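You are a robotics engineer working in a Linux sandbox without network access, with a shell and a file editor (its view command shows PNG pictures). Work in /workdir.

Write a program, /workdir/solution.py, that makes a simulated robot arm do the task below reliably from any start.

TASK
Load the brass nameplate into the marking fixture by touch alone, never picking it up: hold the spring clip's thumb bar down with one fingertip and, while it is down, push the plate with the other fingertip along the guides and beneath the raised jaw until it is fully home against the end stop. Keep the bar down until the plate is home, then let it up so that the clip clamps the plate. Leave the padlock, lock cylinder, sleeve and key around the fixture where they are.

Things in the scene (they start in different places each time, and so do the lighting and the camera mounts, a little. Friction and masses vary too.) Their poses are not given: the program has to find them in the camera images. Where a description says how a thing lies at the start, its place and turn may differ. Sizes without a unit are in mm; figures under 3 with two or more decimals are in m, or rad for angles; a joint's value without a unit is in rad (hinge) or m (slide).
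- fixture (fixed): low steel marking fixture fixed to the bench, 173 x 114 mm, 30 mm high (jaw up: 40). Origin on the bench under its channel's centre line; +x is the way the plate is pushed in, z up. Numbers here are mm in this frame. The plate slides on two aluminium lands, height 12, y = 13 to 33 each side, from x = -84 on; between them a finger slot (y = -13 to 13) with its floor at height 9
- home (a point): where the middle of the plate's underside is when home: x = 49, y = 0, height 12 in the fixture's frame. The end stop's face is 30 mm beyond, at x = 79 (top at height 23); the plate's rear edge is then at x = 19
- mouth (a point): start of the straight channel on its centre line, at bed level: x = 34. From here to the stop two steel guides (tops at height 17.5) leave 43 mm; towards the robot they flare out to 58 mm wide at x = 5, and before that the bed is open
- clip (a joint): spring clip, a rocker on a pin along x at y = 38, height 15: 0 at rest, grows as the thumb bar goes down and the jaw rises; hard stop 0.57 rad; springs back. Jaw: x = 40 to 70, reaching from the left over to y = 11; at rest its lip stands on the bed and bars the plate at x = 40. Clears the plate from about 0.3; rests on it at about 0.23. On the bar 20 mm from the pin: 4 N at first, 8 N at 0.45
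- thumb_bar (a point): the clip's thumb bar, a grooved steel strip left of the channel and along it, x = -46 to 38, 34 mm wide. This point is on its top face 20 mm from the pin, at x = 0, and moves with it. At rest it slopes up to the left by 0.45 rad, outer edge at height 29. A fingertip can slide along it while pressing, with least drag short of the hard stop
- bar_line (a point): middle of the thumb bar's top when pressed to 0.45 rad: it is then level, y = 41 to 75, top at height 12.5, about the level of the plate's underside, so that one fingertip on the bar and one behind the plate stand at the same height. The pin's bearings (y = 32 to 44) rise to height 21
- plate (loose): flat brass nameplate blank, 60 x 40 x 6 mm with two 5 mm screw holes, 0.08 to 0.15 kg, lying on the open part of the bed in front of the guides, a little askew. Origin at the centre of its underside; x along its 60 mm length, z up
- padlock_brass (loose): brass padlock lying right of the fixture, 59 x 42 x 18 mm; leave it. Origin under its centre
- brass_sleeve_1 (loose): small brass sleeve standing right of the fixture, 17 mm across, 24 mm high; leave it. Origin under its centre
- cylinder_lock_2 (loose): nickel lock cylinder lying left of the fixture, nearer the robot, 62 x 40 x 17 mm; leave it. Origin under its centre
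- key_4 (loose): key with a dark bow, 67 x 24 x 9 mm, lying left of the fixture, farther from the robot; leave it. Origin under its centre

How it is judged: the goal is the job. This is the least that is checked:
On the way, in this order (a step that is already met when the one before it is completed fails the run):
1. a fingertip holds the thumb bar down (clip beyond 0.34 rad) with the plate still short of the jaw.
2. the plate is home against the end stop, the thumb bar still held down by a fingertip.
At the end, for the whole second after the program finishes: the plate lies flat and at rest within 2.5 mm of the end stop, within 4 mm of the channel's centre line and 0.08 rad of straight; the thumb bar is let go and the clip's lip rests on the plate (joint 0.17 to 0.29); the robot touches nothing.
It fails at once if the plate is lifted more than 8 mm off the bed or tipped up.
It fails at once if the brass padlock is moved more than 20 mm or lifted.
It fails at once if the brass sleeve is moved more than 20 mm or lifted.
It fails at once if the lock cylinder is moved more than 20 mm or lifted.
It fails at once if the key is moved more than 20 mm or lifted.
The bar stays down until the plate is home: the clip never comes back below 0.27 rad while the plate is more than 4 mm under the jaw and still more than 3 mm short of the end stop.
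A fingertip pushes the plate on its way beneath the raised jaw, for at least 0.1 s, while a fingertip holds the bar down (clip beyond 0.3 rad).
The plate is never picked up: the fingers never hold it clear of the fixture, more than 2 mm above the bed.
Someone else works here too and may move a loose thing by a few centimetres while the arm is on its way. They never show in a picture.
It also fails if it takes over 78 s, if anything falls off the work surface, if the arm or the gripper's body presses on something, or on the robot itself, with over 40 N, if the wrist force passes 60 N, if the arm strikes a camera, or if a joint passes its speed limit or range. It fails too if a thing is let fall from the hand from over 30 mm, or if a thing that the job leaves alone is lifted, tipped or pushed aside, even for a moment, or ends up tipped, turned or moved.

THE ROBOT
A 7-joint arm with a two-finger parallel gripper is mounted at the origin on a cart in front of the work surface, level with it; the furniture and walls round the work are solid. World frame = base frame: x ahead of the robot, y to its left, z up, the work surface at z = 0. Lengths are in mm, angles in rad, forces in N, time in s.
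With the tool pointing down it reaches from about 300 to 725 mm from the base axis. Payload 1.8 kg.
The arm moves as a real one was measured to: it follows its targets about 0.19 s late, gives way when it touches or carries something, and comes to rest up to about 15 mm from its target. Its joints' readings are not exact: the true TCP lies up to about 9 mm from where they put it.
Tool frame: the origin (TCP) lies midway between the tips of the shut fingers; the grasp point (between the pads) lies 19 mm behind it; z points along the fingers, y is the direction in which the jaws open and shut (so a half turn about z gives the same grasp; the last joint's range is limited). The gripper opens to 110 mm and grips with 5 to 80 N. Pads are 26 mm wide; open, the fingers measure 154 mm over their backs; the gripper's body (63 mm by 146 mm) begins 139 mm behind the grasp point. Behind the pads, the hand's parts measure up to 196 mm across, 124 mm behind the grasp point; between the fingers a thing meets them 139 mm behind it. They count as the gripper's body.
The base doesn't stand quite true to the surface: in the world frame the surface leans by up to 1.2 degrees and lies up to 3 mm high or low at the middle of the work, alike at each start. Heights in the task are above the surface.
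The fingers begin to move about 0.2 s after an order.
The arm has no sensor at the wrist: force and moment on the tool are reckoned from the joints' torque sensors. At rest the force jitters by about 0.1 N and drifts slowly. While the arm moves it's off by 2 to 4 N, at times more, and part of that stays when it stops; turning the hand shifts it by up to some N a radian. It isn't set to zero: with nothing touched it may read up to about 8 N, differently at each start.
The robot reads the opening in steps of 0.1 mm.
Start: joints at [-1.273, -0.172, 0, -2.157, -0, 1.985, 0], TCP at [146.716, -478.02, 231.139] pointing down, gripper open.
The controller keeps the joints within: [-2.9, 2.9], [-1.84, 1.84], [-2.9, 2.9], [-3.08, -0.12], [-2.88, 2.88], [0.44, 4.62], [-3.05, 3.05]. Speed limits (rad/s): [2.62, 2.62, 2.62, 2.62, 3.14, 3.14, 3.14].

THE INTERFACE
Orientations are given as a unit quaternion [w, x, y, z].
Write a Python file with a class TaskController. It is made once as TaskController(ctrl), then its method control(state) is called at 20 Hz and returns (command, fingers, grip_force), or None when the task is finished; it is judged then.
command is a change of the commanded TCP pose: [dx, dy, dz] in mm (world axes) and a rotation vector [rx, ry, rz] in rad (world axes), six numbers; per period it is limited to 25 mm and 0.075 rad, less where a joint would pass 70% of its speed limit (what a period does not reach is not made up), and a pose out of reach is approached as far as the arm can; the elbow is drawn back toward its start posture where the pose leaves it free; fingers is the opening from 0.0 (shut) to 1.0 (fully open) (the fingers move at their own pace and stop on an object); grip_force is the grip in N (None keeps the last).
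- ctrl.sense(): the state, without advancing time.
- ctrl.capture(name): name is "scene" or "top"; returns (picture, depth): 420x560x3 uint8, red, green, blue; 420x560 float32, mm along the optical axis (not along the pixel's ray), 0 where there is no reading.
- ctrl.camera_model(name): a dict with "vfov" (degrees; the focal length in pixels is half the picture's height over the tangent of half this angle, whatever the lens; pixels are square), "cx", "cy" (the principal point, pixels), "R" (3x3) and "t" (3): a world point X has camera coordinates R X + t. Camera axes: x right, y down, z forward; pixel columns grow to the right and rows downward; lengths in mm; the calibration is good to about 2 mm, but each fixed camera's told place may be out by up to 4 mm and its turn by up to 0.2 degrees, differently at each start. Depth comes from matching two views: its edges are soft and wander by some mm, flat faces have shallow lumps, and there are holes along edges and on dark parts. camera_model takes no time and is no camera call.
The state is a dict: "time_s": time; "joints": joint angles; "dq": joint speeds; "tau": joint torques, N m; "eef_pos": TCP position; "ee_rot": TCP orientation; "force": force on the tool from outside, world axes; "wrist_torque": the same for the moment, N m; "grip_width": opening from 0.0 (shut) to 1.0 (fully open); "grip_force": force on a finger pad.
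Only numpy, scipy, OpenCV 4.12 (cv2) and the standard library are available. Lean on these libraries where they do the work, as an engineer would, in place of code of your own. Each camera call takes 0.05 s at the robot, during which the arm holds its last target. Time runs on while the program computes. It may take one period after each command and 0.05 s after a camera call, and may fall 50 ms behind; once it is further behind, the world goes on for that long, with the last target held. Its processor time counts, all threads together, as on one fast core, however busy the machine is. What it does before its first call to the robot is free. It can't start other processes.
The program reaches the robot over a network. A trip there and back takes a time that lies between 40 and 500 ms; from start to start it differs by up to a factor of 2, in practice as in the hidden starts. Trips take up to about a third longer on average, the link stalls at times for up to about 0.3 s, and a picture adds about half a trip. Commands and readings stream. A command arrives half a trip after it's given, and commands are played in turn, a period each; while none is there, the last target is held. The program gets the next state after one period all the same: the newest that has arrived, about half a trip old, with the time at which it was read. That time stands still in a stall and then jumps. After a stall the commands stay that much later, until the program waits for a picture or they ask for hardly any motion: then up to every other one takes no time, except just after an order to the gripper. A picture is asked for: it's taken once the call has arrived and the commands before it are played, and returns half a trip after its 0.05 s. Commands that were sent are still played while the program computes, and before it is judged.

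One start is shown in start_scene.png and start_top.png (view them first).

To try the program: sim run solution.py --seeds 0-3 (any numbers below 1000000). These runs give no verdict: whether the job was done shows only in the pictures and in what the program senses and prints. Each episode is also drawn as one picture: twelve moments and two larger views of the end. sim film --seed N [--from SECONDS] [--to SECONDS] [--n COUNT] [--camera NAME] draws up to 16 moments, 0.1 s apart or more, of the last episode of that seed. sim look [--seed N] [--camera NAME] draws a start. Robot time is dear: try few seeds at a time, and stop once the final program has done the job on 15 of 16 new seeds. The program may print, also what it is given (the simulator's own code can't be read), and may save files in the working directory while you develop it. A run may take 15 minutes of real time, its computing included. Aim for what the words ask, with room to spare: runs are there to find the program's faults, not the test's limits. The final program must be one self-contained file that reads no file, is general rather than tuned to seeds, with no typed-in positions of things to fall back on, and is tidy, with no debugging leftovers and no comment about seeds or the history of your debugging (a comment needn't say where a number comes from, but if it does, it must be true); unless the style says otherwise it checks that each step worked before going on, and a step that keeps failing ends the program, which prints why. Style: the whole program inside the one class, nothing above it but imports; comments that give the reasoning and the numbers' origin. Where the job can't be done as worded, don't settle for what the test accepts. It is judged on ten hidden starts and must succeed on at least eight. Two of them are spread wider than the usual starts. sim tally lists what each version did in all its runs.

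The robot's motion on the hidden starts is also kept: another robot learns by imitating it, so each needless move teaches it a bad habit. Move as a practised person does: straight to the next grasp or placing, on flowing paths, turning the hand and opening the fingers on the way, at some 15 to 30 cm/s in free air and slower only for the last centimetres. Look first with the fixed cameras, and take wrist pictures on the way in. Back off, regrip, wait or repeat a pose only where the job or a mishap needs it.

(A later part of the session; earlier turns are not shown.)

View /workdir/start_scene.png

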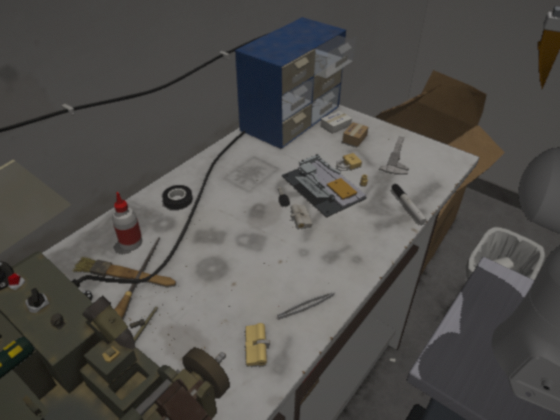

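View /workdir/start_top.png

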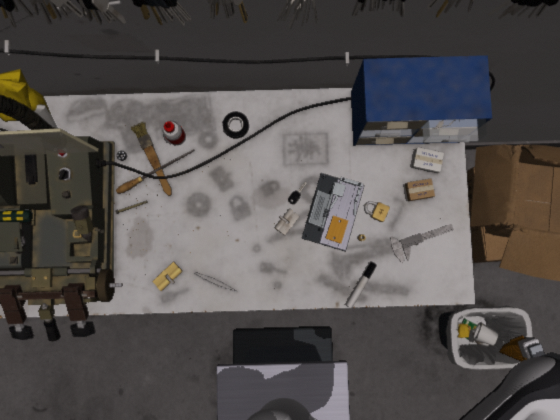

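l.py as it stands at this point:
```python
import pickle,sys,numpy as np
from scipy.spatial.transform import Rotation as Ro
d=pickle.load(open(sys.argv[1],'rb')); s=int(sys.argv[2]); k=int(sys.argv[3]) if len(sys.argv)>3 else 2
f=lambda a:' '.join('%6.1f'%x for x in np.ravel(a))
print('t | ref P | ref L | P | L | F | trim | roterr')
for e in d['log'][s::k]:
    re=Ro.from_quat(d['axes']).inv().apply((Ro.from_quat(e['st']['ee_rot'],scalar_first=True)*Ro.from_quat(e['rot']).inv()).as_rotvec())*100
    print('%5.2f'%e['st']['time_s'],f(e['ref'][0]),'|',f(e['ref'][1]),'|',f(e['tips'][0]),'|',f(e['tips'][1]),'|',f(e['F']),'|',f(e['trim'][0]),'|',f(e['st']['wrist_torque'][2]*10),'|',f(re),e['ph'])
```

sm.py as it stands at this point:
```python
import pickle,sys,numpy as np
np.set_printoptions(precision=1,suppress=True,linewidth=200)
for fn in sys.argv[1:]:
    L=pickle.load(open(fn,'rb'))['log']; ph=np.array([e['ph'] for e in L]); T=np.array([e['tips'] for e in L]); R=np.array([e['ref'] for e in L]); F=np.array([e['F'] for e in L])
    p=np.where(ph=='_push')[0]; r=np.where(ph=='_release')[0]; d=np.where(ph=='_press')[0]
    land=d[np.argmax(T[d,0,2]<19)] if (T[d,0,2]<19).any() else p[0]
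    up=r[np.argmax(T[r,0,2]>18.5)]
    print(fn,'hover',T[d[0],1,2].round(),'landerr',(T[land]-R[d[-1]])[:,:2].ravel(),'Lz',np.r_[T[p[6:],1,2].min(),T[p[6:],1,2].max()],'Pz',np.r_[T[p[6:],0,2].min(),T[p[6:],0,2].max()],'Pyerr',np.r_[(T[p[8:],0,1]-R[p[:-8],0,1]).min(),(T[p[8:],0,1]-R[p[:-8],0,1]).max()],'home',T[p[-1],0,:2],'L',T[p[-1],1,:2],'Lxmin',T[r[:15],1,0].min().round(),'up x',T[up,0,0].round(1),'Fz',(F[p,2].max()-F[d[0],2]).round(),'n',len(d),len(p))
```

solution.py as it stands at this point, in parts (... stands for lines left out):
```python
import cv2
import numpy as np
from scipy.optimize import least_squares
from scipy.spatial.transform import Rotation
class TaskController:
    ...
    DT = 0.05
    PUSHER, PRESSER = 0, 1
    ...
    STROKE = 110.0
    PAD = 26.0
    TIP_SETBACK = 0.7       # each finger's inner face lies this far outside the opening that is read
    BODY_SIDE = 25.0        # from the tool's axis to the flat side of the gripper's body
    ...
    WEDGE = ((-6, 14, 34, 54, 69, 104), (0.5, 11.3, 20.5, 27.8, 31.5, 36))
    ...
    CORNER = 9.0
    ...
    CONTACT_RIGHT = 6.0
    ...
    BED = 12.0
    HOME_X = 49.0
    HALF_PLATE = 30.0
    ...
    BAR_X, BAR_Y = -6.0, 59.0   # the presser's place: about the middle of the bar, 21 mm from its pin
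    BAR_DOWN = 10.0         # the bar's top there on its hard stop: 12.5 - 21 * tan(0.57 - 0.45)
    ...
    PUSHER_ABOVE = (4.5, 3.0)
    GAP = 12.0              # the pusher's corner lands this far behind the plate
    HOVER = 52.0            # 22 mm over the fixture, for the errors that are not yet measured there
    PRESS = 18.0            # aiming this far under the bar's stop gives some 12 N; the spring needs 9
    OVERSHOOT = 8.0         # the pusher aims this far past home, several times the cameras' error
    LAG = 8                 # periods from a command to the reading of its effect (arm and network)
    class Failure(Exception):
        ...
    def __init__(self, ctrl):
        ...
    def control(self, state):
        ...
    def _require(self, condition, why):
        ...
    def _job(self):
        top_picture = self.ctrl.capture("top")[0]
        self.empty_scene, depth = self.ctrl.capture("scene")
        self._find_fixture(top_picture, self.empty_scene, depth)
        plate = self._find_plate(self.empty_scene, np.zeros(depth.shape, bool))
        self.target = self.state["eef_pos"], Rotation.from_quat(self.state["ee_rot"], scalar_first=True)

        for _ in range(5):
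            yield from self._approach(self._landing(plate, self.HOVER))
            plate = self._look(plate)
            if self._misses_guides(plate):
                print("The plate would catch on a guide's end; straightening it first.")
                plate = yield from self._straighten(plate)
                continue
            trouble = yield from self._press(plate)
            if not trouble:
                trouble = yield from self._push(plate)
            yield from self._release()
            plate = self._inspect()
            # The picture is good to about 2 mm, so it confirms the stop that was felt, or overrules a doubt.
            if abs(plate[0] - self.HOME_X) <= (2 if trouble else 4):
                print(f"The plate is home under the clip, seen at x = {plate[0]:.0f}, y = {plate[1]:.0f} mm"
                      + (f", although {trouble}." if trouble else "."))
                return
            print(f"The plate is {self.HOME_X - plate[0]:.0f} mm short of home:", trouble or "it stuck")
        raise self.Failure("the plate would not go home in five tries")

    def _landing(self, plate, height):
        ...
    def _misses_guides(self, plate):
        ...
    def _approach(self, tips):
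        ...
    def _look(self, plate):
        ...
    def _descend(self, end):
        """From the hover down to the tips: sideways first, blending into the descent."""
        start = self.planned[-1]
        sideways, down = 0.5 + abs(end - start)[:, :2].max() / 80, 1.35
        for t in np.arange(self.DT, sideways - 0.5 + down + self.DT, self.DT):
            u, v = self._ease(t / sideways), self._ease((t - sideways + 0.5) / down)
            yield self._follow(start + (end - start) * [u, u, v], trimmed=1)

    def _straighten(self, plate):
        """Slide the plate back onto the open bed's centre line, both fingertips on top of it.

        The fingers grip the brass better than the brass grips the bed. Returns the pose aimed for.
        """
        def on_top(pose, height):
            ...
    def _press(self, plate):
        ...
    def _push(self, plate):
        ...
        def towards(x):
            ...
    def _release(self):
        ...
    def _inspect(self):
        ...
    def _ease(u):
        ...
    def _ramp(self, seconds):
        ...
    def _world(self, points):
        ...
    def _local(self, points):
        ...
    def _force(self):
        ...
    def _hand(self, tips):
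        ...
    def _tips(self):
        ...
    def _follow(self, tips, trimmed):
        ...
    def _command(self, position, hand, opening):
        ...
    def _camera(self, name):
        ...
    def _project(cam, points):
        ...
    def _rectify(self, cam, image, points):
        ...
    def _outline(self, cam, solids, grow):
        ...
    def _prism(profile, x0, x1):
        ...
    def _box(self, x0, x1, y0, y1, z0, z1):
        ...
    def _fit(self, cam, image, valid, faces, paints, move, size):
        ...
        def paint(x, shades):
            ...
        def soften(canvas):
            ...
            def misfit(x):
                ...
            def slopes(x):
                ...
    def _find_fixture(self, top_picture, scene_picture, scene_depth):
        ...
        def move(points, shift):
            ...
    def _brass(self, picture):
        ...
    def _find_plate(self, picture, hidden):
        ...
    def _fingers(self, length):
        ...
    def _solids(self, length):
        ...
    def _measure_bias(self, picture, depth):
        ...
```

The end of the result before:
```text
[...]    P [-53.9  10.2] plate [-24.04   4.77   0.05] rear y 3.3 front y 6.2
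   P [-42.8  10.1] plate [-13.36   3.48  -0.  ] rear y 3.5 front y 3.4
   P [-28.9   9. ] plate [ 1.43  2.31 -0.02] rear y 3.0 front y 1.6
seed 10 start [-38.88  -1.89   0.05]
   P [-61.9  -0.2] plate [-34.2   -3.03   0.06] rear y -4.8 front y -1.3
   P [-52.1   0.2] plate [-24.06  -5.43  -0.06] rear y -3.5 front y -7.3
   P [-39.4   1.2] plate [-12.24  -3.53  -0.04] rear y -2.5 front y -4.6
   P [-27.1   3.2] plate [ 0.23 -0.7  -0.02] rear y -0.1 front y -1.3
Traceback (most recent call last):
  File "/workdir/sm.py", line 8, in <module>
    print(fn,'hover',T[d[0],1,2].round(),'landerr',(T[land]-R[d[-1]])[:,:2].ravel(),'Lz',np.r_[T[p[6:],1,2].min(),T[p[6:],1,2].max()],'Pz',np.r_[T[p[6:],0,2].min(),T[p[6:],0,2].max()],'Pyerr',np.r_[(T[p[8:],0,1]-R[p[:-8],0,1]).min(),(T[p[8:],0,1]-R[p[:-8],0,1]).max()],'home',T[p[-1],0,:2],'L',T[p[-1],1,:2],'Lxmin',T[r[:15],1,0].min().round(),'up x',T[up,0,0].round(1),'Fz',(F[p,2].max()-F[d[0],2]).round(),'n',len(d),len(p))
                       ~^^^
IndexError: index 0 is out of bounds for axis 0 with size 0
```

```bash
cd /workdir; sed -i "s/d=np.where(ph=='_press')\[0\]/d=np.where(np.char.startswith(ph,'_press'))[0]/" sm.py; python3 sm.py $(grep -o 'data/r.*pkl' o.txt)
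cat > f1.txt <<'E'
    def _job(s):
        s.CONTACT_RIGHT = -1.0
        yield from super()._job()
    def _inspect(s):
        s.CONTACT_RIGHT = _Base.CONTACT_RIGHT; s.PUSHER_ABOVE = _Base.PUSHER_ABOVE
        return super()._inspect()
E
cat solution.py wrap.txt f1.txt > dev1.py; sed 's/s.CONTACT_RIGHT = -1.0/s.CONTACT_RIGHT = 15.0/' dev1.py > dev2.py;  sed 's/s.CONTACT_RIGHT = -1.0/s.PUSHER_ABOVE = (14., 14.)/' dev1.py > dev3.py
sim run dev1.py --seeds 7; sim run dev2.py --seeds 10; sim run dev3.py --seeds 3; python3 l.py data/r42568.pkl 0 3 | grep -E "_straighten" | cut -c1-150
```

```text
data/r42568.pkl hover 47.0 landerr [0.9 2.7 0.7 2.8] Lz [7.7 9.2] Pz [10.9 12.9] Pyerr [-1.9  2.6] home [19.1  5.7] L [-10.8  63.4] Lxmin -11.0 up x 14.4 Fz 15.0 n 29 65
data/r69497.pkl hover 53.0 landerr [2.2 1.8 1.9 2.2] Lz [ 8.7 11.1] Pz [12.4 14.3] Pyerr [-3.2  0.7] home [18.6 -0.8] L [-7.7 59.2] Lxmin -11.0 up x 12.6 Fz 17.0 n 29 60
data/r69904.pkl hover 52.0 landerr [-3.2  1.3 -3.8  2.2] Lz [ 8.7 11.1] Pz [12.8 13.9] Pyerr [-1.8  0.6] home [19.9  6.2] L [-11.3  60.5] Lxmin -14.0 up x 14.5 Fz 17.0 n 30 57
data/r68356.pkl hover 52.0 landerr [2.4 1.1 2.1 1.3] Lz [7.2 9. ] Pz [10.2 12.4] Pyerr [-1.8  3.1] home [20.   5.4] L [-5.  62.7] Lxmin -9.0 up x 14.4 Fz 14.0 n 33 61
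seed 7: ran (42.02 s, 0.27 s of it while the program computed)
  peaks (forces smoothed over 0.04 s; joint_speed as a share of its limit): {'wrist_N': 17.46, 'joint_speed': 0.23}
  printed:
    0.00 plate [-41.   3.   0.]
    5.07 bias [-3.25  0.09 -4.6 ] fixture [529.77 108.37  -3.56] -0.19
    5.07 plate [-43.     2.     0.07]
    10.68 plate [-22.     7.     0.21]
    The plate is 71 mm short of home: the plate jammed on its way
    12.12 bias [-2.15  0.27 -2.69] fixture [529.77 108.37  -3.56] -0.19
    12.12 plate [-22.     6.     0.24]
    The plate would catch on a guide's end; straightening it first.
    19.66 bias [-3.43 -0.56 -4.02] fixture [529.77 108.37  -3.56] -0.19
    19.66 plate [-22.     7.     0.21]
    The plate would catch on a guide's end; straightening it first.
    27.16 bias [-3.33 -0.45 -3.95] fixture [529.77 108.37  -3.56] -0.19
    27.16 plate [-22.     6.     0.24]
    The plate would catch on a guide's end; straightening it first.
    34.63 bias [-3.4  -0.57 -2.64] fixture [529.77 108.37  -3.56] -0.19
    34.63 plate [-23.     6.     0.21]
    The plate would catch on a guide's end; straightening it first.
    Stopped: the plate would not go home in five tries
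    data/r42568.pkl
seed 7 drawn, picture: /workdir/pics/film_24_7.png
1 run
seed 10: ran (47.37 s, 0.25 s of it while the program computed)
  peaks (forces smoothed over 0.04 s; joint_speed as a share of its limit): {'wrist_N': 18.76, 'joint_speed': 0.25}
  printed:
    0.00 plate [-39.  -4.   0.]
    4.17 bias [-1.51  3.56 -0.35] fixture [ 504.73 -108.65   -1.33] -0.26
    4.17 plate [-40.    -4.     0.07]
    10.32 plate [-13.    -1.    -0.59]
    The plate is 62 mm short of home: the plate jammed on its way
    11.82 bias [-1.82  3.44  0.68] fixture [ 504.73 -108.65   -1.33] -0.26
    11.82 plate [-13.    -1.    -0.59]
    The plate would catch on a guide's end; straightening it first.
    21.06 bias [-1.8   3.1   0.13] fixture [ 504.73 -108.65   -1.33] -0.26
    21.06 plate [-14.     0.    -0.59]
    The plate would catch on a guide's end; straightening it first.
    29.93 bias [-2.07  3.26  0.16] fixture [ 504.73 -108.65   -1.33] -0.26
    29.93 plate [-14.     0.    -0.59]
    The plate would catch on a guide's end; straightening it first.
    38.77 bias [-1.9   3.25  0.51] fixture [ 504.73 -108.65   -1.33] -0.26
    38.77 plate [-14.     0.    -0.59]
    The plate would catch on a guide's end; straightening it first.
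    Stopped: the plate would not go home in five tries
    data/r68356.pkl
seed 10 drawn, picture: /workdir/pics/film_25_10.png
1 run
seed 3: ran (21.08 s, 0.33 s of it while the program computed)
  peaks (forces smoothed over 0.04 s; joint_speed as a share of its limit): {'wrist_N': 20.56, 'joint_speed': 0.23}
  printed:
    0.00 plate [-45.    -1.    -0.07]
    4.03 bias [1.38 1.5  0.26] fixture [506.28 -66.74  -1.87] 0.06
    4.03 plate [-45.     0.    -0.07]
    10.32 plate [-45.    -1.    -0.07]
    The plate is 94 mm short of home: the pusher met no end stop
    13.03 bias [1.49 0.96 0.65] fixture [506.28 -66.74  -1.87] 0.06
    13.03 plate [-45.     0.    -0.07]
    19.73 plate [48.    1.   -0.03]
    The plate is home under the clip, seen at x = 48, y = 1 mm.
    data/r69497.pkl
seed 3 drawn, picture: /workdir/pics/film_26_3.png
1 run
12.18  -64.0   16.8   60.1 |   -5.1   57.8   54.7 |  -64.2   16.8   59.9 |   -5.2   57.7   54.4 |    2.7   -3.6    0.2 |   -1.0    3.3   -1.7 |   -1.3
12.32  -64.0   16.8   60.1 |   -5.1   57.8   54.7 |  -64.3   16.9   59.9 |   -5.2   57.7   54.4 |    3.1   -3.5    0.1 |   -1.0    3.3   -1.7 |   -1.4
12.48  -64.0   16.8   60.1 |   -5.1   57.8   54.7 |  -63.6   16.9   59.8 |   -4.2   57.2   54.4 |    1.8   -3.1   -0.0 |   -1.0    3.3   -1.7 |   -1.3
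12.63  -64.0   16.8   60.1 |   -5.1   57.8   54.7 |  -43.0   23.9   57.5 |  -14.0   42.0   55.0 |    1.6   -0.3    0.4 |   -1.0    3.3   -1.7 |   -0.3
12.78  -64.0   16.8   60.1 |   -5.1   57.8   54.7 |  -33.6   17.3   56.7 |   -8.5   30.5   55.1 |    1.6   -1.6    0.1 |   -1.0    3.3   -1.7 |   -0.7
12.93  -64.0   16.8   60.1 |   -5.1   57.8   54.7 |  -27.9    8.3   56.0 |   -2.0   18.9   54.8 |    1.0   -2.8    1.2 |   -1.0    3.3   -1.7 |   -0.8
13.07  -64.0   16.8   60.1 |   -5.1   57.8   54.7 |  -27.6    3.6   52.7 |   -0.8   12.0   52.0 |    1.8   -2.2    1.2 |   -1.0    3.3   -1.7 |   -0.6
13.22  -35.7    4.1   51.3 |   -8.3    9.9   51.3 |  -30.3    0.9   48.8 |   -3.2    7.9   48.3 |    2.3   -3.6    0.5 |   -0.9    0.4   -0.1 |   -0.9
13.35  -35.7    4.1   47.9 |   -8.3    9.9   47.9 |  -32.3    0.0   47.5 |   -5.1    6.6   47.0 |    2.2   -3.2    0.8 |   -1.8    1.3   -0.2 |   -0.9
13.52  -35.7    4.1   42.3 |   -8.3    9.9   42.3 |  -32.3    0.1   48.0 |   -5.1    6.5   47.5 |    2.5   -3.5    1.3 |   -2.5    2.2   -0.3 |   -1.0
13.65  -35.7    4.1   35.3 |   -8.3    9.9   35.3 |  -32.0    0.7   47.5 |   -4.6    6.9   47.1 |    2.1   -3.7    1.7 |   -3.3    3.0   -0.4 |   -1.1
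13.82  -35.7    4.1   27.7 |   -8.3    9.9   27.7 |  -33.1    1.9   43.8 |   -5.7    7.8   43.6 |    2.5   -3.2    1.5 |   -4.0    3.6   -0.5 |   -0.9
13.97  -35.7    4.1   20.3 |   -8.3    9.9   20.3 |  -35.1    2.7   39.6 |   -7.7    8.5   39.6 |    2.5   -3.3    0.4 |   -4.3    4.0   -0.5 |   -1.0
14.12  -35.7    4.1   13.7 |   -8.3    9.9   13.7 |  -37.6    3.2   34.8 |  -10.2    8.9   34.9 |    2.3   -3.7    0.3 |   -4.0    4.2   -0.5 |   -1.2
14.28  -35.7    4.1    8.7 |   -8.3    9.9    8.7 |  -39.5    3.6   28.6 |  -12.1    9.1   28.7 |    0.7   -4.1    2.1 |   -3.3    4.3   -0.5 |   -1.5
14.43  -35.7    4.1    6.2 |   -8.3    9.9    6.2 |  -40.4    4.1   21.3 |  -12.9    9.4   21.4 |    1.9   -4.3    2.2 |   -2.3    4.3   -0.4 |   -1.3
14.58  -35.7    4.1    6.0 |   -8.3    9.9    6.0 |  -40.0    4.5   20.1 |  -12.5    9.8   20.2 |   -1.7   -7.1    9.8 |   -1.9    4.3   -0.4 |    1.1
14.72  -35.7    4.1    6.0 |   -8.3    9.9    6.0 |  -40.0    4.5   20.1 |  -12.5    9.8   20.2 |   -1.6   -7.1    9.5 |   -1.9    4.3   -0.4 |    1.2
14.88  -35.7    4.1    6.0 |   -8.3    9.9    6.0 |  -40.0    4.5   20.0 |  -12.5    9.8   20.2 |   -1.4   -7.4    9.5 |   -1.9    4.3   -0.4 |    1.1
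15.03  -40.5    4.4    6.0 |  -13.0    9.5    6.0 |  -40.0    4.5   20.1 |  -12.5    9.8   20.2 |   -1.4   -7.3    9.3 |    3.4    3.8   -0.4 |    1.1
15.18  -41.9    4.1    6.0 |  -14.3    8.8    6.0 |  -40.0    4.5   20.1 |  -12.5    9.8   20.2 |   -1.4   -7.2    9.3 |    4.3    3.7   -0.4 |    1.1
15.32  -44.0    3.6    6.0 |  -16.3    7.7    6.0 |  -40.0    4.5   20.1 |  -12.5    9.8   20.2 |   -1.3   -7.2    9.4 |    4.7    3.7   -0.3 |    1.1
15.48  -46.5    3.1    6.0 |  -18.7    6.3    6.0 |  -40.0    4.4   20.1 |  -12.5    9.7   20.2 |   -1.4   -7.1    9.5 |    4.5    3.7   -0.3 |    1.1
15.62  -49.2    2.5    6.0 |  -21.3    4.9    6.0 |  -40.1    4.5   20.0 |  -12.6    9.7   20.1 |   -1.2   -7.3   10.0 |    4.1    3.6   -0.3 |    0.9
15.78  -51.9    1.8    6.0 |  -23.9    3.4    6.0 |  -40.2    4.7   19.8 |  -12.6    9.5   19.9 |   -1.8   -6.7   12.2 |    3.2    3.4   -0.3 |    1.9
15.93  -54.4    1.3    6.0 |  -26.3    2.0    6.0 |  -40.3    5.1   19.8 |  -12.6    9.2   19.8 |   -2.1   -4.6   12.8 |    1.8    2.9   -0.3 |    2.5
16.05  -56.4    0.8    6.0 |  -28.3    0.9    6.0 |  -40.5    5.8   19.7 |  -12.7    9.1   19.8 |   -0.8   -6.0   13.0 |   -0.2    2.2   -0.2 |    1.4
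16.23  -57.8    0.5    6.0 |  -29.7    0.2    6.0 |  -40.7    6.7   19.8 |  -12.8    8.8   20.0 |    0.5   -4.1   11.3 |   -2.7    1.2   -0.2 |    0.9
16.38  -58.3    0.4    6.0 |  -30.2   -0.1    6.0 |  -40.9    6.7   19.8 |  -12.8    7.8   20.2 |    1.9   -3.7   11.3 |   -5.8   -0.1   -0.1 |   -0.5
16.52  -58.3    0.4    6.0 |  -30.2   -0.1    6.0 |  -41.1    6.5   19.8 |  -12.9    6.7   20.4 |    3.4   -2.5    9.5 |   -9.2   -1.4    0.0 |   -1.4
16.68  -58.3    0.4    6.0 |  -30.2   -0.1    6.0 |  -41.5    6.3   19.9 |  -13.3    5.8   20.6 |    4.9   -2.0    8.2 |  -12.9   -2.7    0.2 |   -2.8
16.82  -58.3    0.4    6.0 |  -30.2   -0.1    6.0 |  -41.9    6.0   19.9 |  -13.7    5.2   20.8 |    6.5   -1.6    7.1 |  -16.7   -4.0    0.4 |   -3.6
16.98  -58.3    0.4    6.0 |  -30.2   -0.1    6.0 |  -42.7    5.7   19.9 |  -14.5    4.7   20.8 |    7.2   -2.4    7.0 |  -20.0   -5.2    0.6 |   -4.8
17.12  -58.3    0.4    6.0 |  -30.2   -0.1    6.0 |  -44.7    5.0   19.9 |  -16.5    4.0   20.7 |    7.2   -2.2    6.3 |  -20.0   -6.3    0.8 |   -4.6
17.27  -58.3    0.4    8.0 |  -30.2   -0.1    8.0 |  -47.8    3.8   19.5 |  -19.6    2.8   20.2 |    5.5   -1.8    8.0 |  -20.0   -6.6    0.8 |   -2.4
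17.43  -58.3    0.4   16.7 |  -30.2   -0.1   16.7 |  -50.3    2.8   19.2 |  -22.1    1.8   19.9 |    6.3   -2.6    7.3 |  -20.0   -6.6    0.8 |   -3.9
17.58  -58.3    0.4   29.0 |  -30.2   -0.1   29.0 |  -50.4    2.8   19.2 |  -22.2    1.7   19.9 |    6.5   -2.2    7.0 |  -20.0   -6.6    0.8 |   -3.8
17.73  -58.3    0.4   41.3 |  -30.2   -0.1   41.3 |  -50.8    2.8   19.8 |  -22.6    1.7   20.4 |    5.0   -3.6    4.2 |  -20.0   -6.6    0.8 |   -3.3
17.88  -58.3    0.4   50.0 |  -30.2   -0.1   50.0 |  -57.0    1.8   21.4 |  -28.8    0.8   21.5 |    3.0   -3.8    0.2 |  -20.0   -6.6    0.8 |   -1.4
19.69  -81.7    8.2   52.5 |   -4.3   59.3   49.3 |  -81.6    8.2   52.6 |   -4.3   59.4   49.4 |    0.1   -2.3   -0.2 |   -1.4   -3.3    2.7 |   -0.9
19.85  -81.7    8.2   52.5 |   -4.3   59.3   49.3 |  -81.2    8.3   53.0 |   -3.9   59.6   49.9 |    0.8   -2.2   -0.8 |   -1.4   -3.3    2.7 |   -0.9
20.00  -81.7    8.2   52.5 |   -4.3   59.3   49.3 |  -81.1    8.3   53.1 |   -3.8   59.6   50.0 |    0.3   -2.1   -0.7 |   -1.4   -3.3    2.7 |   -0.9
20.14  -81.7    8.2   52.5 |   -4.3   59.3   49.3 |  -63.1   17.1   53.1 |  -17.6   46.3   51.2 |   -0.2   -1.0   -0.1 |   -1.4   -3.3    2.7 |   -0.5
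20.31  -81.7    8.2   52.5 |   -4.3   59.3   49.3 |  -45.6   15.5   55.0 |  -20.2   29.2   53.8 |    0.1   -1.7   -1.8 |   -1.4   -3.3    2.7 |   -0.5
20.45  -81.7    8.2   52.5 |   -4.3   59.3   49.3 |  -33.9    9.0   56.9 |   -8.1   19.8   56.0 |    1.5   -2.3    0.9 |   -1.4   -3.3    2.7 |   -0.7
20.60  -81.7    8.2   52.5 |   -4.3   59.3   49.3 |  -28.6    5.1   54.0 |   -1.9   13.5   53.5 |    1.5   -2.9    1.4 |   -1.4   -3.3    2.7 |   -1.2
20.74  -35.7    4.1   51.3 |   -8.3    9.9   51.3 |  -30.1    2.5   49.2 |   -3.0    9.5   48.7 |    1.3   -4.5    1.9 |   -0.9    0.2   -0.1 |   -1.6
20.88  -35.7    4.1   47.9 |   -8.3    9.9   47.9 |  -32.5    1.6   47.2 |   -5.3    8.2   46.7 |    2.3   -2.5    0.9 |   -1.7    0.7   -0.2 |   -0.5
21.05  -35.7    4.1   42.3 |   -8.3    9.9   42.3 |  -32.5    1.6   47.9 |   -5.2    7.9   47.4 |    1.4   -3.0    0.6 |   -2.4    1.3   -0.3 |   -1.0
21.20  -35.7    4.1   35.3 |   -8.3    9.9   35.3 |  -32.1    1.2   47.1 |   -4.8    7.3   46.8 |    1.5   -4.0    2.0 |   -3.2    1.9   -0.4 |   -1.5
21.35  -35.7    4.1   27.7 |   -8.3    9.9   27.7 |  -33.1    1.3   43.6 |   -5.7    7.3   43.4 |    1.4   -3.3    0.7 |   -3.9    2.5   -0.4 |   -1.2
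21.50  -35.7    4.1   20.3 |   -8.3    9.9   20.3 |  -35.2    1.7   39.1 |   -7.8    7.5   39.0 |    1.9   -2.8    1.4 |   -4.2    3.1   -0.5 |   -0.9
21.66  -35.7    4.1   13.7 |   -8.3    9.9   13.7 |  -37.8    2.1   34.0 |  -10.4    7.7   34.0 |    2.3   -2.5    0.1 |   -3.9    3.6   -0.5 |   -0.8
21.80  -35.7    4.1    8.7 |   -8.3    9.9    8.7 |  -39.4    2.6   28.6 |  -12.0    8.1   28.6 |    2.3   -3.5    1.0 |   -3.2    4.0   -0.5 |   -1.1
21.93  -35.7    4.1    6.2 |   -8.3    9.9    6.2 |  -40.2    3.1   22.5 |  -12.7    8.5   22.6 |    2.9   -2.7    0.8 |   -2.2    4.2   -0.4 |   -0.7
22.09  -35.7    4.1    6.0 |   -8.3    9.9    6.0 |  -40.0    3.7   18.7 |  -12.5    9.0   18.8 |   -1.4   -5.7    9.9 |   -1.8    4.3   -0.4 |    1.9
22.26  -35.7    4.1    6.0 |   -8.3    9.9    6.0 |  -39.9    3.7   18.8 |  -12.5    9.0   18.9 |   -1.1   -5.5    9.4 |   -1.8    4.3   -0.4 |    1.8
22.41  -35.7    4.1    6.0 |   -8.3    9.9    6.0 |  -39.9    3.7   18.8 |  -12.5    9.0   18.9 |   -1.0   -5.7    9.6 |   -1.8    4.3   -0.4 |    1.7
22.54  -40.5    3.6    6.0 |  -12.9    8.7    6.0 |  -39.9    3.7   18.8 |  -12.4    9.0   18.9 |   -1.1   -5.8    9.4 |    3.4    4.8   -0.4 |    1.8
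22.70  -41.9    3.2    6.0 |  -14.3    8.0    6.0 |  -40.0    3.7   18.8 |  -12.5    9.0   18.9 |   -0.9   -5.5    9.4 |    4.3    4.9   -0.4 |    1.9
22.85  -44.0    2.8    6.0 |  -16.2    6.9    6.0 |  -40.0    3.7   18.8 |  -12.5    9.0   18.9 |   -1.0   -5.4    9.4 |    5.0    4.9   -0.3 |    1.8
22.99  -46.5    2.2    6.0 |  -18.6    5.5    6.0 |  -40.0    3.7   18.8 |  -12.5    9.0   18.9 |   -0.9   -5.5    9.6 |    4.8    4.9   -0.3 |    2.0
23.14  -49.2    1.6    6.0 |  -21.2    4.0    6.0 |  -40.0    3.7   18.8 |  -12.5    9.0   18.9 |   -1.1   -5.7    9.6 |    4.4    4.8   -0.3 |    1.9
23.29  -51.9    1.0    6.0 |  -23.9    2.6    6.0 |  -40.1    4.0   18.5 |  -12.5    8.8   18.6 |   -0.8   -6.7   10.7 |    3.5    4.6   -0.3 |    2.3
23.45  -54.4    0.5    6.0 |  -26.3    1.2    6.0 |  -40.2    4.4   18.5 |  -12.5    8.4   18.5 |   -2.6   -5.3   10.6 |    2.1    4.1   -0.3 |    2.1
23.60  -56.4    0.0    6.0 |  -28.3    0.1    6.0 |  -40.4    5.3   18.5 |  -12.6    8.4   18.6 |   -0.7   -4.8    9.9 |    0.1    3.4   -0.3 |    1.6
23.74  -57.8   -0.3    6.0 |  -29.7   -0.6    6.0 |  -40.6    6.0   18.5 |  -12.7    8.1   18.8 |    2.5   -4.2   10.2 |   -2.4    2.3   -0.2 |    1.0
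23.91  -58.3   -0.4    6.0 |  -30.2   -0.9    6.0 |  -40.8    6.1   18.5 |  -12.7    7.0   19.0 |    2.2   -3.5    8.5 |   -5.5    1.0   -0.1 |   -0.3
24.04  -58.3   -0.4    6.0 |  -30.2   -0.9    6.0 |  -41.0    5.9   18.5 |  -12.9    6.1   19.2 |    2.1   -3.9    7.3 |   -8.9   -0.3    0.0 |   -2.4
24.21  -58.3   -0.4    6.0 |  -30.2   -0.9    6.0 |  -41.5    5.7   18.6 |  -13.3    5.1   19.4 |    4.6   -1.1    7.1 |  -12.6   -1.7    0.2 |   -2.7
24.34  -58.3   -0.4    6.0 |  -30.2   -0.9    6.0 |  -41.9    5.3   18.7 |  -13.8    4.5   19.5 |    5.4   -0.9    6.9 |  -16.3   -3.0    0.4 |   -3.8
24.49  -58.3   -0.4    6.0 |  -30.2   -0.9    6.0 |  -43.1    4.9   18.7 |  -14.9    4.0   19.5 |    6.2   -3.0    6.4 |  -19.8   -4.2    0.5 |   -4.7
24.65  -58.3   -0.4    6.0 |  -30.2   -0.9    6.0 |  -45.5    4.2   18.6 |  -17.3    3.2   19.4 |    5.6   -2.2    7.6 |  -20.0   -5.3    0.7 |   -4.5
24.80  -58.3   -0.4    8.0 |  -30.2   -0.9    8.0 |  -48.6    3.0   18.3 |  -20.4    2.0   19.0 |    4.6   -2.7    8.0 |  -20.0   -5.7    0.8 |   -2.1
24.94  -58.3   -0.4   16.7 |  -30.2   -0.9   16.7 |  -51.1    2.0   18.0 |  -22.9    1.0   18.7 |    7.7   -2.2    7.3 |  -20.0   -5.7    0.8 |   -3.2
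25.11  -58.3   -0.4   29.0 |  -30.2   -0.9   29.0 |  -51.2    1.9   18.0 |  -23.0    0.9   18.6 |    7.8   -2.6    7.8 |  -20.0   -5.7    0.8 |   -3.4
25.25  -58.3   -0.4   41.3 |  -30.2   -0.9   41.3 |  -51.8    1.9   18.6 |  -23.6    1.0   19.2 |    6.2   -3.1    5.3 |  -20.0   -5.7    0.8 |   -2.6
25.38  -58.3   -0.4   50.0 |  -30.2   -0.9   50.0 |  -57.6    1.2   20.1 |  -29.5    0.2   20.3 |    4.1   -3.9    1.8 |  -20.0   -5.7    0.8 |   -1.2
27.20  -80.6    9.4   53.8 |   -3.2   60.5   50.6 |  -80.5    9.4   54.0 |   -3.1   60.6   50.8 |    1.3   -3.0    1.1 |   -1.3   -3.3    2.8 |   -1.3
27.33  -80.6    9.4   53.8 |   -3.2   60.5   50.6 |  -80.2    9.5   54.4 |   -2.9   60.8   51.2 |    1.5   -3.3    0.7 |   -1.3   -3.3    2.8 |   -1.4
27.51  -80.6    9.4   53.8 |   -3.2   60.5   50.6 |  -79.9    9.5   54.5 |   -2.6   60.8   51.4 |    1.4   -2.8    0.2 |   -1.3   -3.3    2.8 |   -1.2
27.62  -80.6    9.4   53.8 |   -3.2   60.5   50.6 |  -65.2   16.7   54.4 |  -14.3   49.7   52.3 |    0.9   -2.7    0.8 |   -1.3   -3.3    2.8 |   -1.3
27.79  -80.6    9.4   53.8 |   -3.2   60.5   50.6 |  -46.2   16.7   55.6 |  -20.8   31.0   54.4 |    1.7   -3.5   -0.0 |   -1.3   -3.3    2.8 |   -1.2
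27.95  -80.6    9.4   53.8 |   -3.2   60.5   50.6 |  -33.8    8.6   57.4 |   -8.2   19.9   56.5 |    1.9   -3.1    0.6 |   -1.3   -3.3    2.8 |   -1.0
28.11  -80.6    9.4   53.8 |   -3.2   60.5   50.6 |  -29.0    4.1   54.0 |   -2.5   13.2   53.5 |    0.4   -3.0    1.5 |   -1.3   -3.3    2.8 |   -1.3
28.25  -35.6    2.6   51.3 |   -8.4    9.4   51.3 |  -30.3    1.5   49.7 |   -3.4    9.4   49.3 |    1.7   -2.6    0.7 |   -0.9    0.1   -0.1 |   -0.9
28.41  -35.6    2.6   47.9 |   -8.4    9.4   47.9 |  -32.3    0.4   47.6 |   -5.3    7.8   47.0 |    2.2   -2.5    0.5 |   -1.7    0.5   -0.2 |   -0.7
28.54  -35.6    2.6   42.3 |   -8.4    9.4   42.3 |  -32.5    0.4   47.9 |   -5.4    7.7   47.4 |    1.9   -2.2    1.0 |   -2.4    1.0   -0.3 |   -0.6
28.69  -35.6    2.6   35.3 |   -8.4    9.4   35.3 |  -31.9    0.1   47.8 |   -4.8    7.2   47.4 |    2.0   -2.0    0.9 |   -3.2    1.6   -0.4 |   -0.6
28.85  -35.6    2.6   27.7 |   -8.4    9.4   27.7 |  -32.6   -0.3   44.7 |   -5.4    6.6   44.5 |    1.8   -1.9    0.3 |   -4.0    2.2   -0.5 |   -0.6
29.00  -35.6    2.6   20.3 |   -8.4    9.4   20.3 |  -34.4   -0.1   40.3 |   -7.2    6.7   40.2 |    1.5   -3.4    0.4 |   -4.4    2.9   -0.5 |   -1.2
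29.15  -35.6    2.6   13.7 |   -8.4    9.4   13.7 |  -36.8    0.2   35.4 |   -9.6    6.8   35.5 |    3.0   -2.8   -0.1 |   -4.3    3.4   -0.5 |   -0.8
29.30  -35.6    2.6    8.7 |   -8.4    9.4    8.7 |  -38.9    0.6   29.9 |  -11.7    7.1   30.0 |    1.7   -3.4    1.9 |   -3.7    3.9   -0.5 |   -1.2
29.46  -35.6    2.6    6.2 |   -8.4    9.4    6.2 |  -40.2    1.3   22.8 |  -13.0    7.7   22.9 |    2.3   -2.5    0.5 |   -2.8    4.3   -0.5 |   -0.8
29.59  -35.6    2.6    6.0 |   -8.4    9.4    6.0 |  -40.2    1.9   18.5 |  -12.9    8.1   18.7 |   -1.9   -5.9   12.0 |   -2.4    4.3   -0.5 |    1.6
29.76  -35.6    2.6    6.0 |   -8.4    9.4    6.0 |  -40.1    1.9   18.8 |  -12.8    8.2   18.9 |   -2.3   -6.1   10.2 |   -2.4    4.3   -0.5 |    1.5
29.91  -35.6    2.6    6.0 |   -8.4    9.4    6.0 |  -40.1    1.9   18.8 |  -12.8    8.2   18.9 |   -2.3   -6.2   10.0 |   -2.4    4.3   -0.5 |    1.4
30.05  -40.6    1.9    6.0 |  -13.2    7.9    6.0 |  -40.1    1.9   18.8 |  -12.8    8.2   19.0 |   -2.2   -5.8   10.2 |    3.1    5.2   -0.4 |    1.4
30.21  -42.0    1.7    6.0 |  -14.6    7.2    6.0 |  -40.1    2.0   18.8 |  -12.8    8.2   18.9 |   -2.4   -5.8   10.2 |    4.1    5.3   -0.4 |    1.5
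30.35  -44.1    1.4    6.0 |  -16.5    6.2    6.0 |  -40.1    1.9   18.8 |  -12.8    8.2   18.9 |   -2.6   -5.8   10.0 |    4.8    5.4   -0.4 |    1.4
30.48  -46.6    1.0    6.0 |  -18.9    4.9    6.0 |  -40.1    1.9   18.8 |  -12.8    8.2   18.9 |   -2.3   -5.8   10.1 |    4.6    5.4   -0.3 |    1.6
30.66  -49.4    0.6    6.0 |  -21.5    3.5    6.0 |  -40.1    2.1   18.8 |  -12.8    8.2   18.9 |   -2.7   -6.0   10.2 |    4.2    5.3   -0.3 |    1.6
30.80  -52.1    0.2    6.0 |  -24.1    2.1    6.0 |  -40.2    2.3   18.6 |  -12.8    8.0   18.7 |   -2.8   -6.4   11.5 |    3.3    5.1   -0.3 |    2.1
30.96  -54.6   -0.1    6.0 |  -26.5    0.8    6.0 |  -40.3    2.9   18.6 |  -12.7    7.7   18.6 |   -1.7   -5.9   11.6 |    1.9    4.8   -0.3 |    2.2
31.09  -56.6   -0.4    6.0 |  -28.5   -0.2    6.0 |  -40.6    3.8   18.5 |  -12.8    7.6   18.6 |   -0.6   -5.5   11.5 |   -0.1    4.1   -0.3 |    1.7
31.25  -58.0   -0.6    6.0 |  -29.8   -0.9    6.0 |  -40.9    4.9   18.5 |  -12.9    7.4   18.8 |    1.1   -5.2   11.2 |   -2.7    3.1   -0.2 |    0.8
31.40  -58.5   -0.7    6.0 |  -30.3   -1.2    6.0 |  -41.0    5.6   18.6 |  -13.0    6.9   19.0 |    1.6   -4.5   11.2 |   -5.7    1.9   -0.1 |   -0.2
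31.55  -58.5   -0.7    6.0 |  -30.3   -1.2    6.0 |  -41.3    5.5   18.6 |  -13.1    5.7   19.2 |    2.7   -4.1    9.3 |   -9.2    0.6   -0.0 |   -1.6
31.69  -58.5   -0.7    6.0 |  -30.3   -1.2    6.0 |  -41.6    5.3   18.7 |  -13.3    4.7   19.4 |    4.4   -2.7    9.6 |  -12.9   -0.8    0.1 |   -2.3
31.85  -58.5   -0.7    6.0 |  -30.3   -1.2    6.0 |  -42.1    5.0   18.7 |  -13.8    3.9   19.6 |    5.1   -1.8    7.7 |  -16.6   -2.1    0.3 |   -3.7
32.00  -58.5   -0.7    6.0 |  -30.3   -1.2    6.0 |  -43.0    4.6   18.7 |  -14.7    3.4   19.6 |    6.1   -2.5    8.0 |  -20.0   -3.3    0.5 |   -4.7
32.16  -58.5   -0.7    6.0 |  -30.3   -1.2    6.0 |  -45.1    4.0   18.7 |  -16.9    2.7   19.5 |    6.7   -1.8    8.5 |  -20.0   -4.4    0.7 |   -3.8
32.30  -58.5   -0.7    8.0 |  -30.3   -1.2    8.0 |  -47.7    3.0   18.6 |  -19.5    1.7   19.3 |    4.4   -1.8    9.0 |  -20.0   -4.7    0.8 |   -2.8
32.45  -58.5   -0.7   16.7 |  -30.3   -1.2   16.7 |  -50.7    1.9   18.1 |  -22.5    0.5   18.7 |    5.8   -1.2    6.5 |  -20.0   -4.7    0.8 |   -3.0
32.59  -58.5   -0.7   29.0 |  -30.3   -1.2   29.0 |  -50.9    1.8   18.0 |  -22.7    0.5   18.7 |    6.0   -1.1    6.8 |  -20.0   -4.7    0.8 |   -3.4
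32.75  -58.5   -0.7   41.3 |  -30.3   -1.2   41.3 |  -51.1    1.9   18.5 |  -22.9    0.6   19.1 |    5.3   -3.0    4.9 |  -20.0   -4.7    0.8 |   -3.0
32.90  -58.5   -0.7   50.0 |  -30.3   -1.2   50.0 |  -56.8    1.6   20.0 |  -28.6    0.4   20.2 |    2.7   -3.5    0.4 |  -20.0   -4.7    0.8 |   -1.5
34.68  -81.0    9.2   54.9 |   -3.5   60.2   51.7 |  -80.8    9.2   55.0 |   -3.4   60.3   51.8 |    1.0   -3.0    0.4 |   -1.1   -3.4    2.9 |   -1.2
34.83  -81.0    9.2   54.9 |   -3.5   60.2   51.7 |  -80.4    9.3   55.5 |   -3.1   60.6   52.4 |    0.4   -3.1    0.3 |   -1.1   -3.4    2.9 |   -1.1
34.98  -81.0    9.2   54.9 |   -3.5   60.2   51.7 |  -80.1    9.3   55.7 |   -2.8   60.6   52.6 |    0.4   -3.2   -0.1 |   -1.1   -3.4    2.9 |   -1.4
35.13  -81.0    9.2   54.9 |   -3.5   60.2   51.7 |  -60.9   18.2   55.4 |  -18.0   45.4   53.6 |    1.2   -2.7    0.1 |   -1.1   -3.4    2.9 |   -1.4
35.29  -81.0    9.2   54.9 |   -3.5   60.2   51.7 |  -44.4   15.2   56.7 |  -19.0   28.7   55.5 |    0.2   -2.8   -0.1 |   -1.1   -3.4    2.9 |   -0.9
35.42  -81.0    9.2   54.9 |   -3.5   60.2   51.7 |  -34.3    8.6   57.5 |   -8.5   19.7   56.6 |    1.7   -3.6    1.2 |   -1.1   -3.4    2.9 |   -1.3
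35.58  -81.0    9.2   54.9 |   -3.5   60.2   51.7 |  -29.4    3.6   53.7 |   -2.7   12.0   53.1 |    1.8   -2.8    0.6 |   -1.1   -3.4    2.9 |   -1.0
35.73  -36.7    3.1   51.3 |   -9.3    8.9   51.3 |  -31.3    0.9   48.7 |   -4.2    7.9   48.2 |    1.2   -2.9    0.2 |   -0.9    0.3   -0.1 |   -0.9
35.88  -36.7    3.1   47.9 |   -9.3    8.9   47.9 |  -33.6    0.1   47.1 |   -6.3    6.7   46.6 |    2.0   -3.4    0.4 |   -1.7    0.9   -0.2 |   -1.0
36.03  -36.7    3.1   42.3 |   -9.3    8.9   42.3 |  -33.4    0.1   47.9 |   -6.1    6.4   47.4 |    1.5   -3.5   -0.0 |   -2.4    1.6   -0.3 |   -1.2
36.18  -36.7    3.1   35.3 |   -9.3    8.9   35.3 |  -33.1    0.0   47.1 |   -5.7    6.1   46.7 |    2.5   -3.4    0.8 |   -3.2    2.3   -0.4 |   -1.1
36.33  -36.7    3.1   27.7 |   -9.3    8.9   27.7 |  -34.1    0.5   43.7 |   -6.7    6.5   43.5 |    1.8   -3.1    1.5 |   -3.9    2.9   -0.4 |   -1.1
36.48  -36.7    3.1   20.3 |   -9.3    8.9   20.3 |  -36.2    1.1   39.1 |   -8.8    6.9   39.1 |    1.3   -3.8    2.0 |   -4.2    3.4   -0.5 |   -1.4
36.62  -36.7    3.1   13.7 |   -9.3    8.9   13.7 |  -38.5    1.5   34.8 |  -11.1    7.1   34.9 |    1.6   -4.0    1.0 |   -3.9    3.8   -0.5 |   -1.4
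36.79  -36.7    3.1    8.7 |   -9.3    8.9    8.7 |  -40.6    2.0   27.9 |  -13.1    7.5   28.0 |    1.2   -2.8    1.5 |   -3.2    4.1   -0.4 |   -1.0
36.92  -36.7    3.1    6.2 |   -9.3    8.9    6.2 |  -41.3    2.4   22.1 |  -13.8    7.8   22.2 |    1.1   -3.9    1.6 |   -2.2    4.3   -0.4 |   -1.3
37.07  -36.7    3.1    6.0 |   -9.3    8.9    6.0 |  -40.9    2.9   20.1 |  -13.4    8.3   20.2 |   -1.9   -6.9   10.6 |   -1.9    4.3   -0.4 |    1.1
37.23  -36.7    3.1    6.0 |   -9.3    8.9    6.0 |  -40.9    2.9   20.1 |  -13.4    8.2   20.2 |   -1.5   -6.9   10.0 |   -1.9    4.3   -0.4 |    1.4
37.38  -36.7    3.1    6.0 |   -9.3    8.9    6.0 |  -40.9    2.9   20.1 |  -13.4    8.2   20.2 |   -1.4   -6.9   10.2 |   -1.9    4.3   -0.4 |    1.3
37.53  -41.4    2.8    6.0 |  -13.9    8.0    6.0 |  -40.9    2.9   20.1 |  -13.4    8.3   20.2 |   -1.5   -6.8   10.1 |    3.3    4.5   -0.4 |    1.4
37.68  -42.7    2.6    6.0 |  -15.1    7.3    6.0 |  -40.9    2.9   20.1 |  -13.4    8.3   20.2 |   -1.4   -6.8   10.1 |    4.3    4.5   -0.4 |    1.3
37.83  -44.7    2.3    6.0 |  -17.0    6.3    6.0 |  -40.9    2.9   20.1 |  -13.4    8.3   20.2 |   -1.4   -7.0   10.1 |    4.9    4.5   -0.3 |    1.4
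37.98  -47.1    1.8    6.0 |  -19.2    5.1    6.0 |  -40.9    2.9   20.1 |  -13.4    8.2   20.2 |   -1.6   -6.6    9.9 |    4.8    4.5   -0.3 |    1.4
38.14  -49.6    1.4    6.0 |  -21.7    3.8    6.0 |  -41.0    3.0   20.1 |  -13.5    8.2   20.2 |   -1.2   -6.7   10.4 |    4.3    4.4   -0.3 |    1.5
38.28  -52.2    0.9    6.0 |  -24.2    2.5    6.0 |  -41.1    3.2   19.9 |  -13.5    8.0   19.9 |   -1.9   -6.4   13.0 |    3.5    4.3   -0.3 |    2.4
38.41  -54.5    0.5    6.0 |  -26.5    1.3    6.0 |  -41.2    3.6   19.8 |  -13.5    7.7   19.8 |   -2.6   -6.4   13.3 |    2.2    3.9   -0.3 |    2.2
38.58  -56.4    0.2    6.0 |  -28.3    0.3    6.0 |  -41.4    4.6   19.8 |  -13.5    7.6   19.9 |   -0.9   -5.6   12.3 |    0.3    3.2   -0.3 |    1.7
38.73  -57.7   -0.1    6.0 |  -29.6   -0.4    6.0 |  -41.5    5.4   19.8 |  -13.6    7.5   20.0 |    1.2   -4.9   12.7 |   -2.1    2.3   -0.2 |    1.2
38.88  -58.2   -0.2    6.0 |  -30.1   -0.7    6.0 |  -41.7    5.6   19.8 |  -13.6    6.6   20.2 |    2.1   -3.9   12.0 |   -5.0    1.1   -0.1 |    0.4
39.04  -58.2   -0.2    6.0 |  -30.1   -0.7    6.0 |  -41.9    5.5   19.8 |  -13.7    5.6   20.4 |    4.0   -2.9    9.6 |   -8.3   -0.1   -0.0 |   -0.6
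39.19  -58.2   -0.2    6.0 |  -30.1   -0.7    6.0 |  -42.2    5.3   19.9 |  -14.0    4.8   20.6 |    4.7   -2.5    9.4 |  -11.8   -1.3    0.2 |   -2.1
39.33  -58.2   -0.2    6.0 |  -30.1   -0.7    6.0 |  -42.5    5.1   19.9 |  -14.3    4.3   20.7 |    5.3   -2.4    7.9 |  -15.3   -2.5    0.3 |   -3.4
39.46  -58.2   -0.2    6.0 |  -30.1   -0.7    6.0 |  -42.9    4.9   20.0 |  -14.7    3.9   20.8 |    6.6   -1.7    7.7 |  -18.8   -3.6    0.5 |   -3.9
39.63  -58.2   -0.2    6.0 |  -30.1   -0.7    6.0 |  -44.0    4.5   20.0 |  -15.8    3.5   20.8 |    6.3   -2.2    8.0 |  -20.0   -4.7    0.7 |   -4.9
39.77  -58.2   -0.2    8.0 |  -30.1   -0.7    8.0 |  -45.8    3.9   20.0 |  -17.7    2.9   20.7 |    7.2   -2.3    8.8 |  -20.0   -5.0    0.7 |   -4.5
39.93  -58.2   -0.2   16.7 |  -30.1   -0.7   16.7 |  -49.0    2.7   19.4 |  -20.8    1.7   20.1 |    5.7   -2.8    9.4 |  -20.0   -5.0    0.7 |   -3.6
40.08  -58.2   -0.2   29.0 |  -30.1   -0.7   29.0 |  -50.0    2.3   19.4 |  -21.8    1.3   20.0 |    5.7   -1.9    7.8 |  -20.0   -5.0    0.7 |   -3.6
40.23  -58.2   -0.2   41.3 |  -30.1   -0.7   41.3 |  -50.5    2.3   19.9 |  -22.3    1.3   20.5 |    5.1   -3.3    4.9 |  -20.0   -5.0    0.7 |   -3.1
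40.37  -58.2   -0.2   50.0 |  -30.1   -0.7   50.0 |  -55.9    1.9   21.2 |  -27.9    0.9   21.5 |    3.4   -3.8    1.4 |  -20.0   -5.0    0.7 |   -1.6
```

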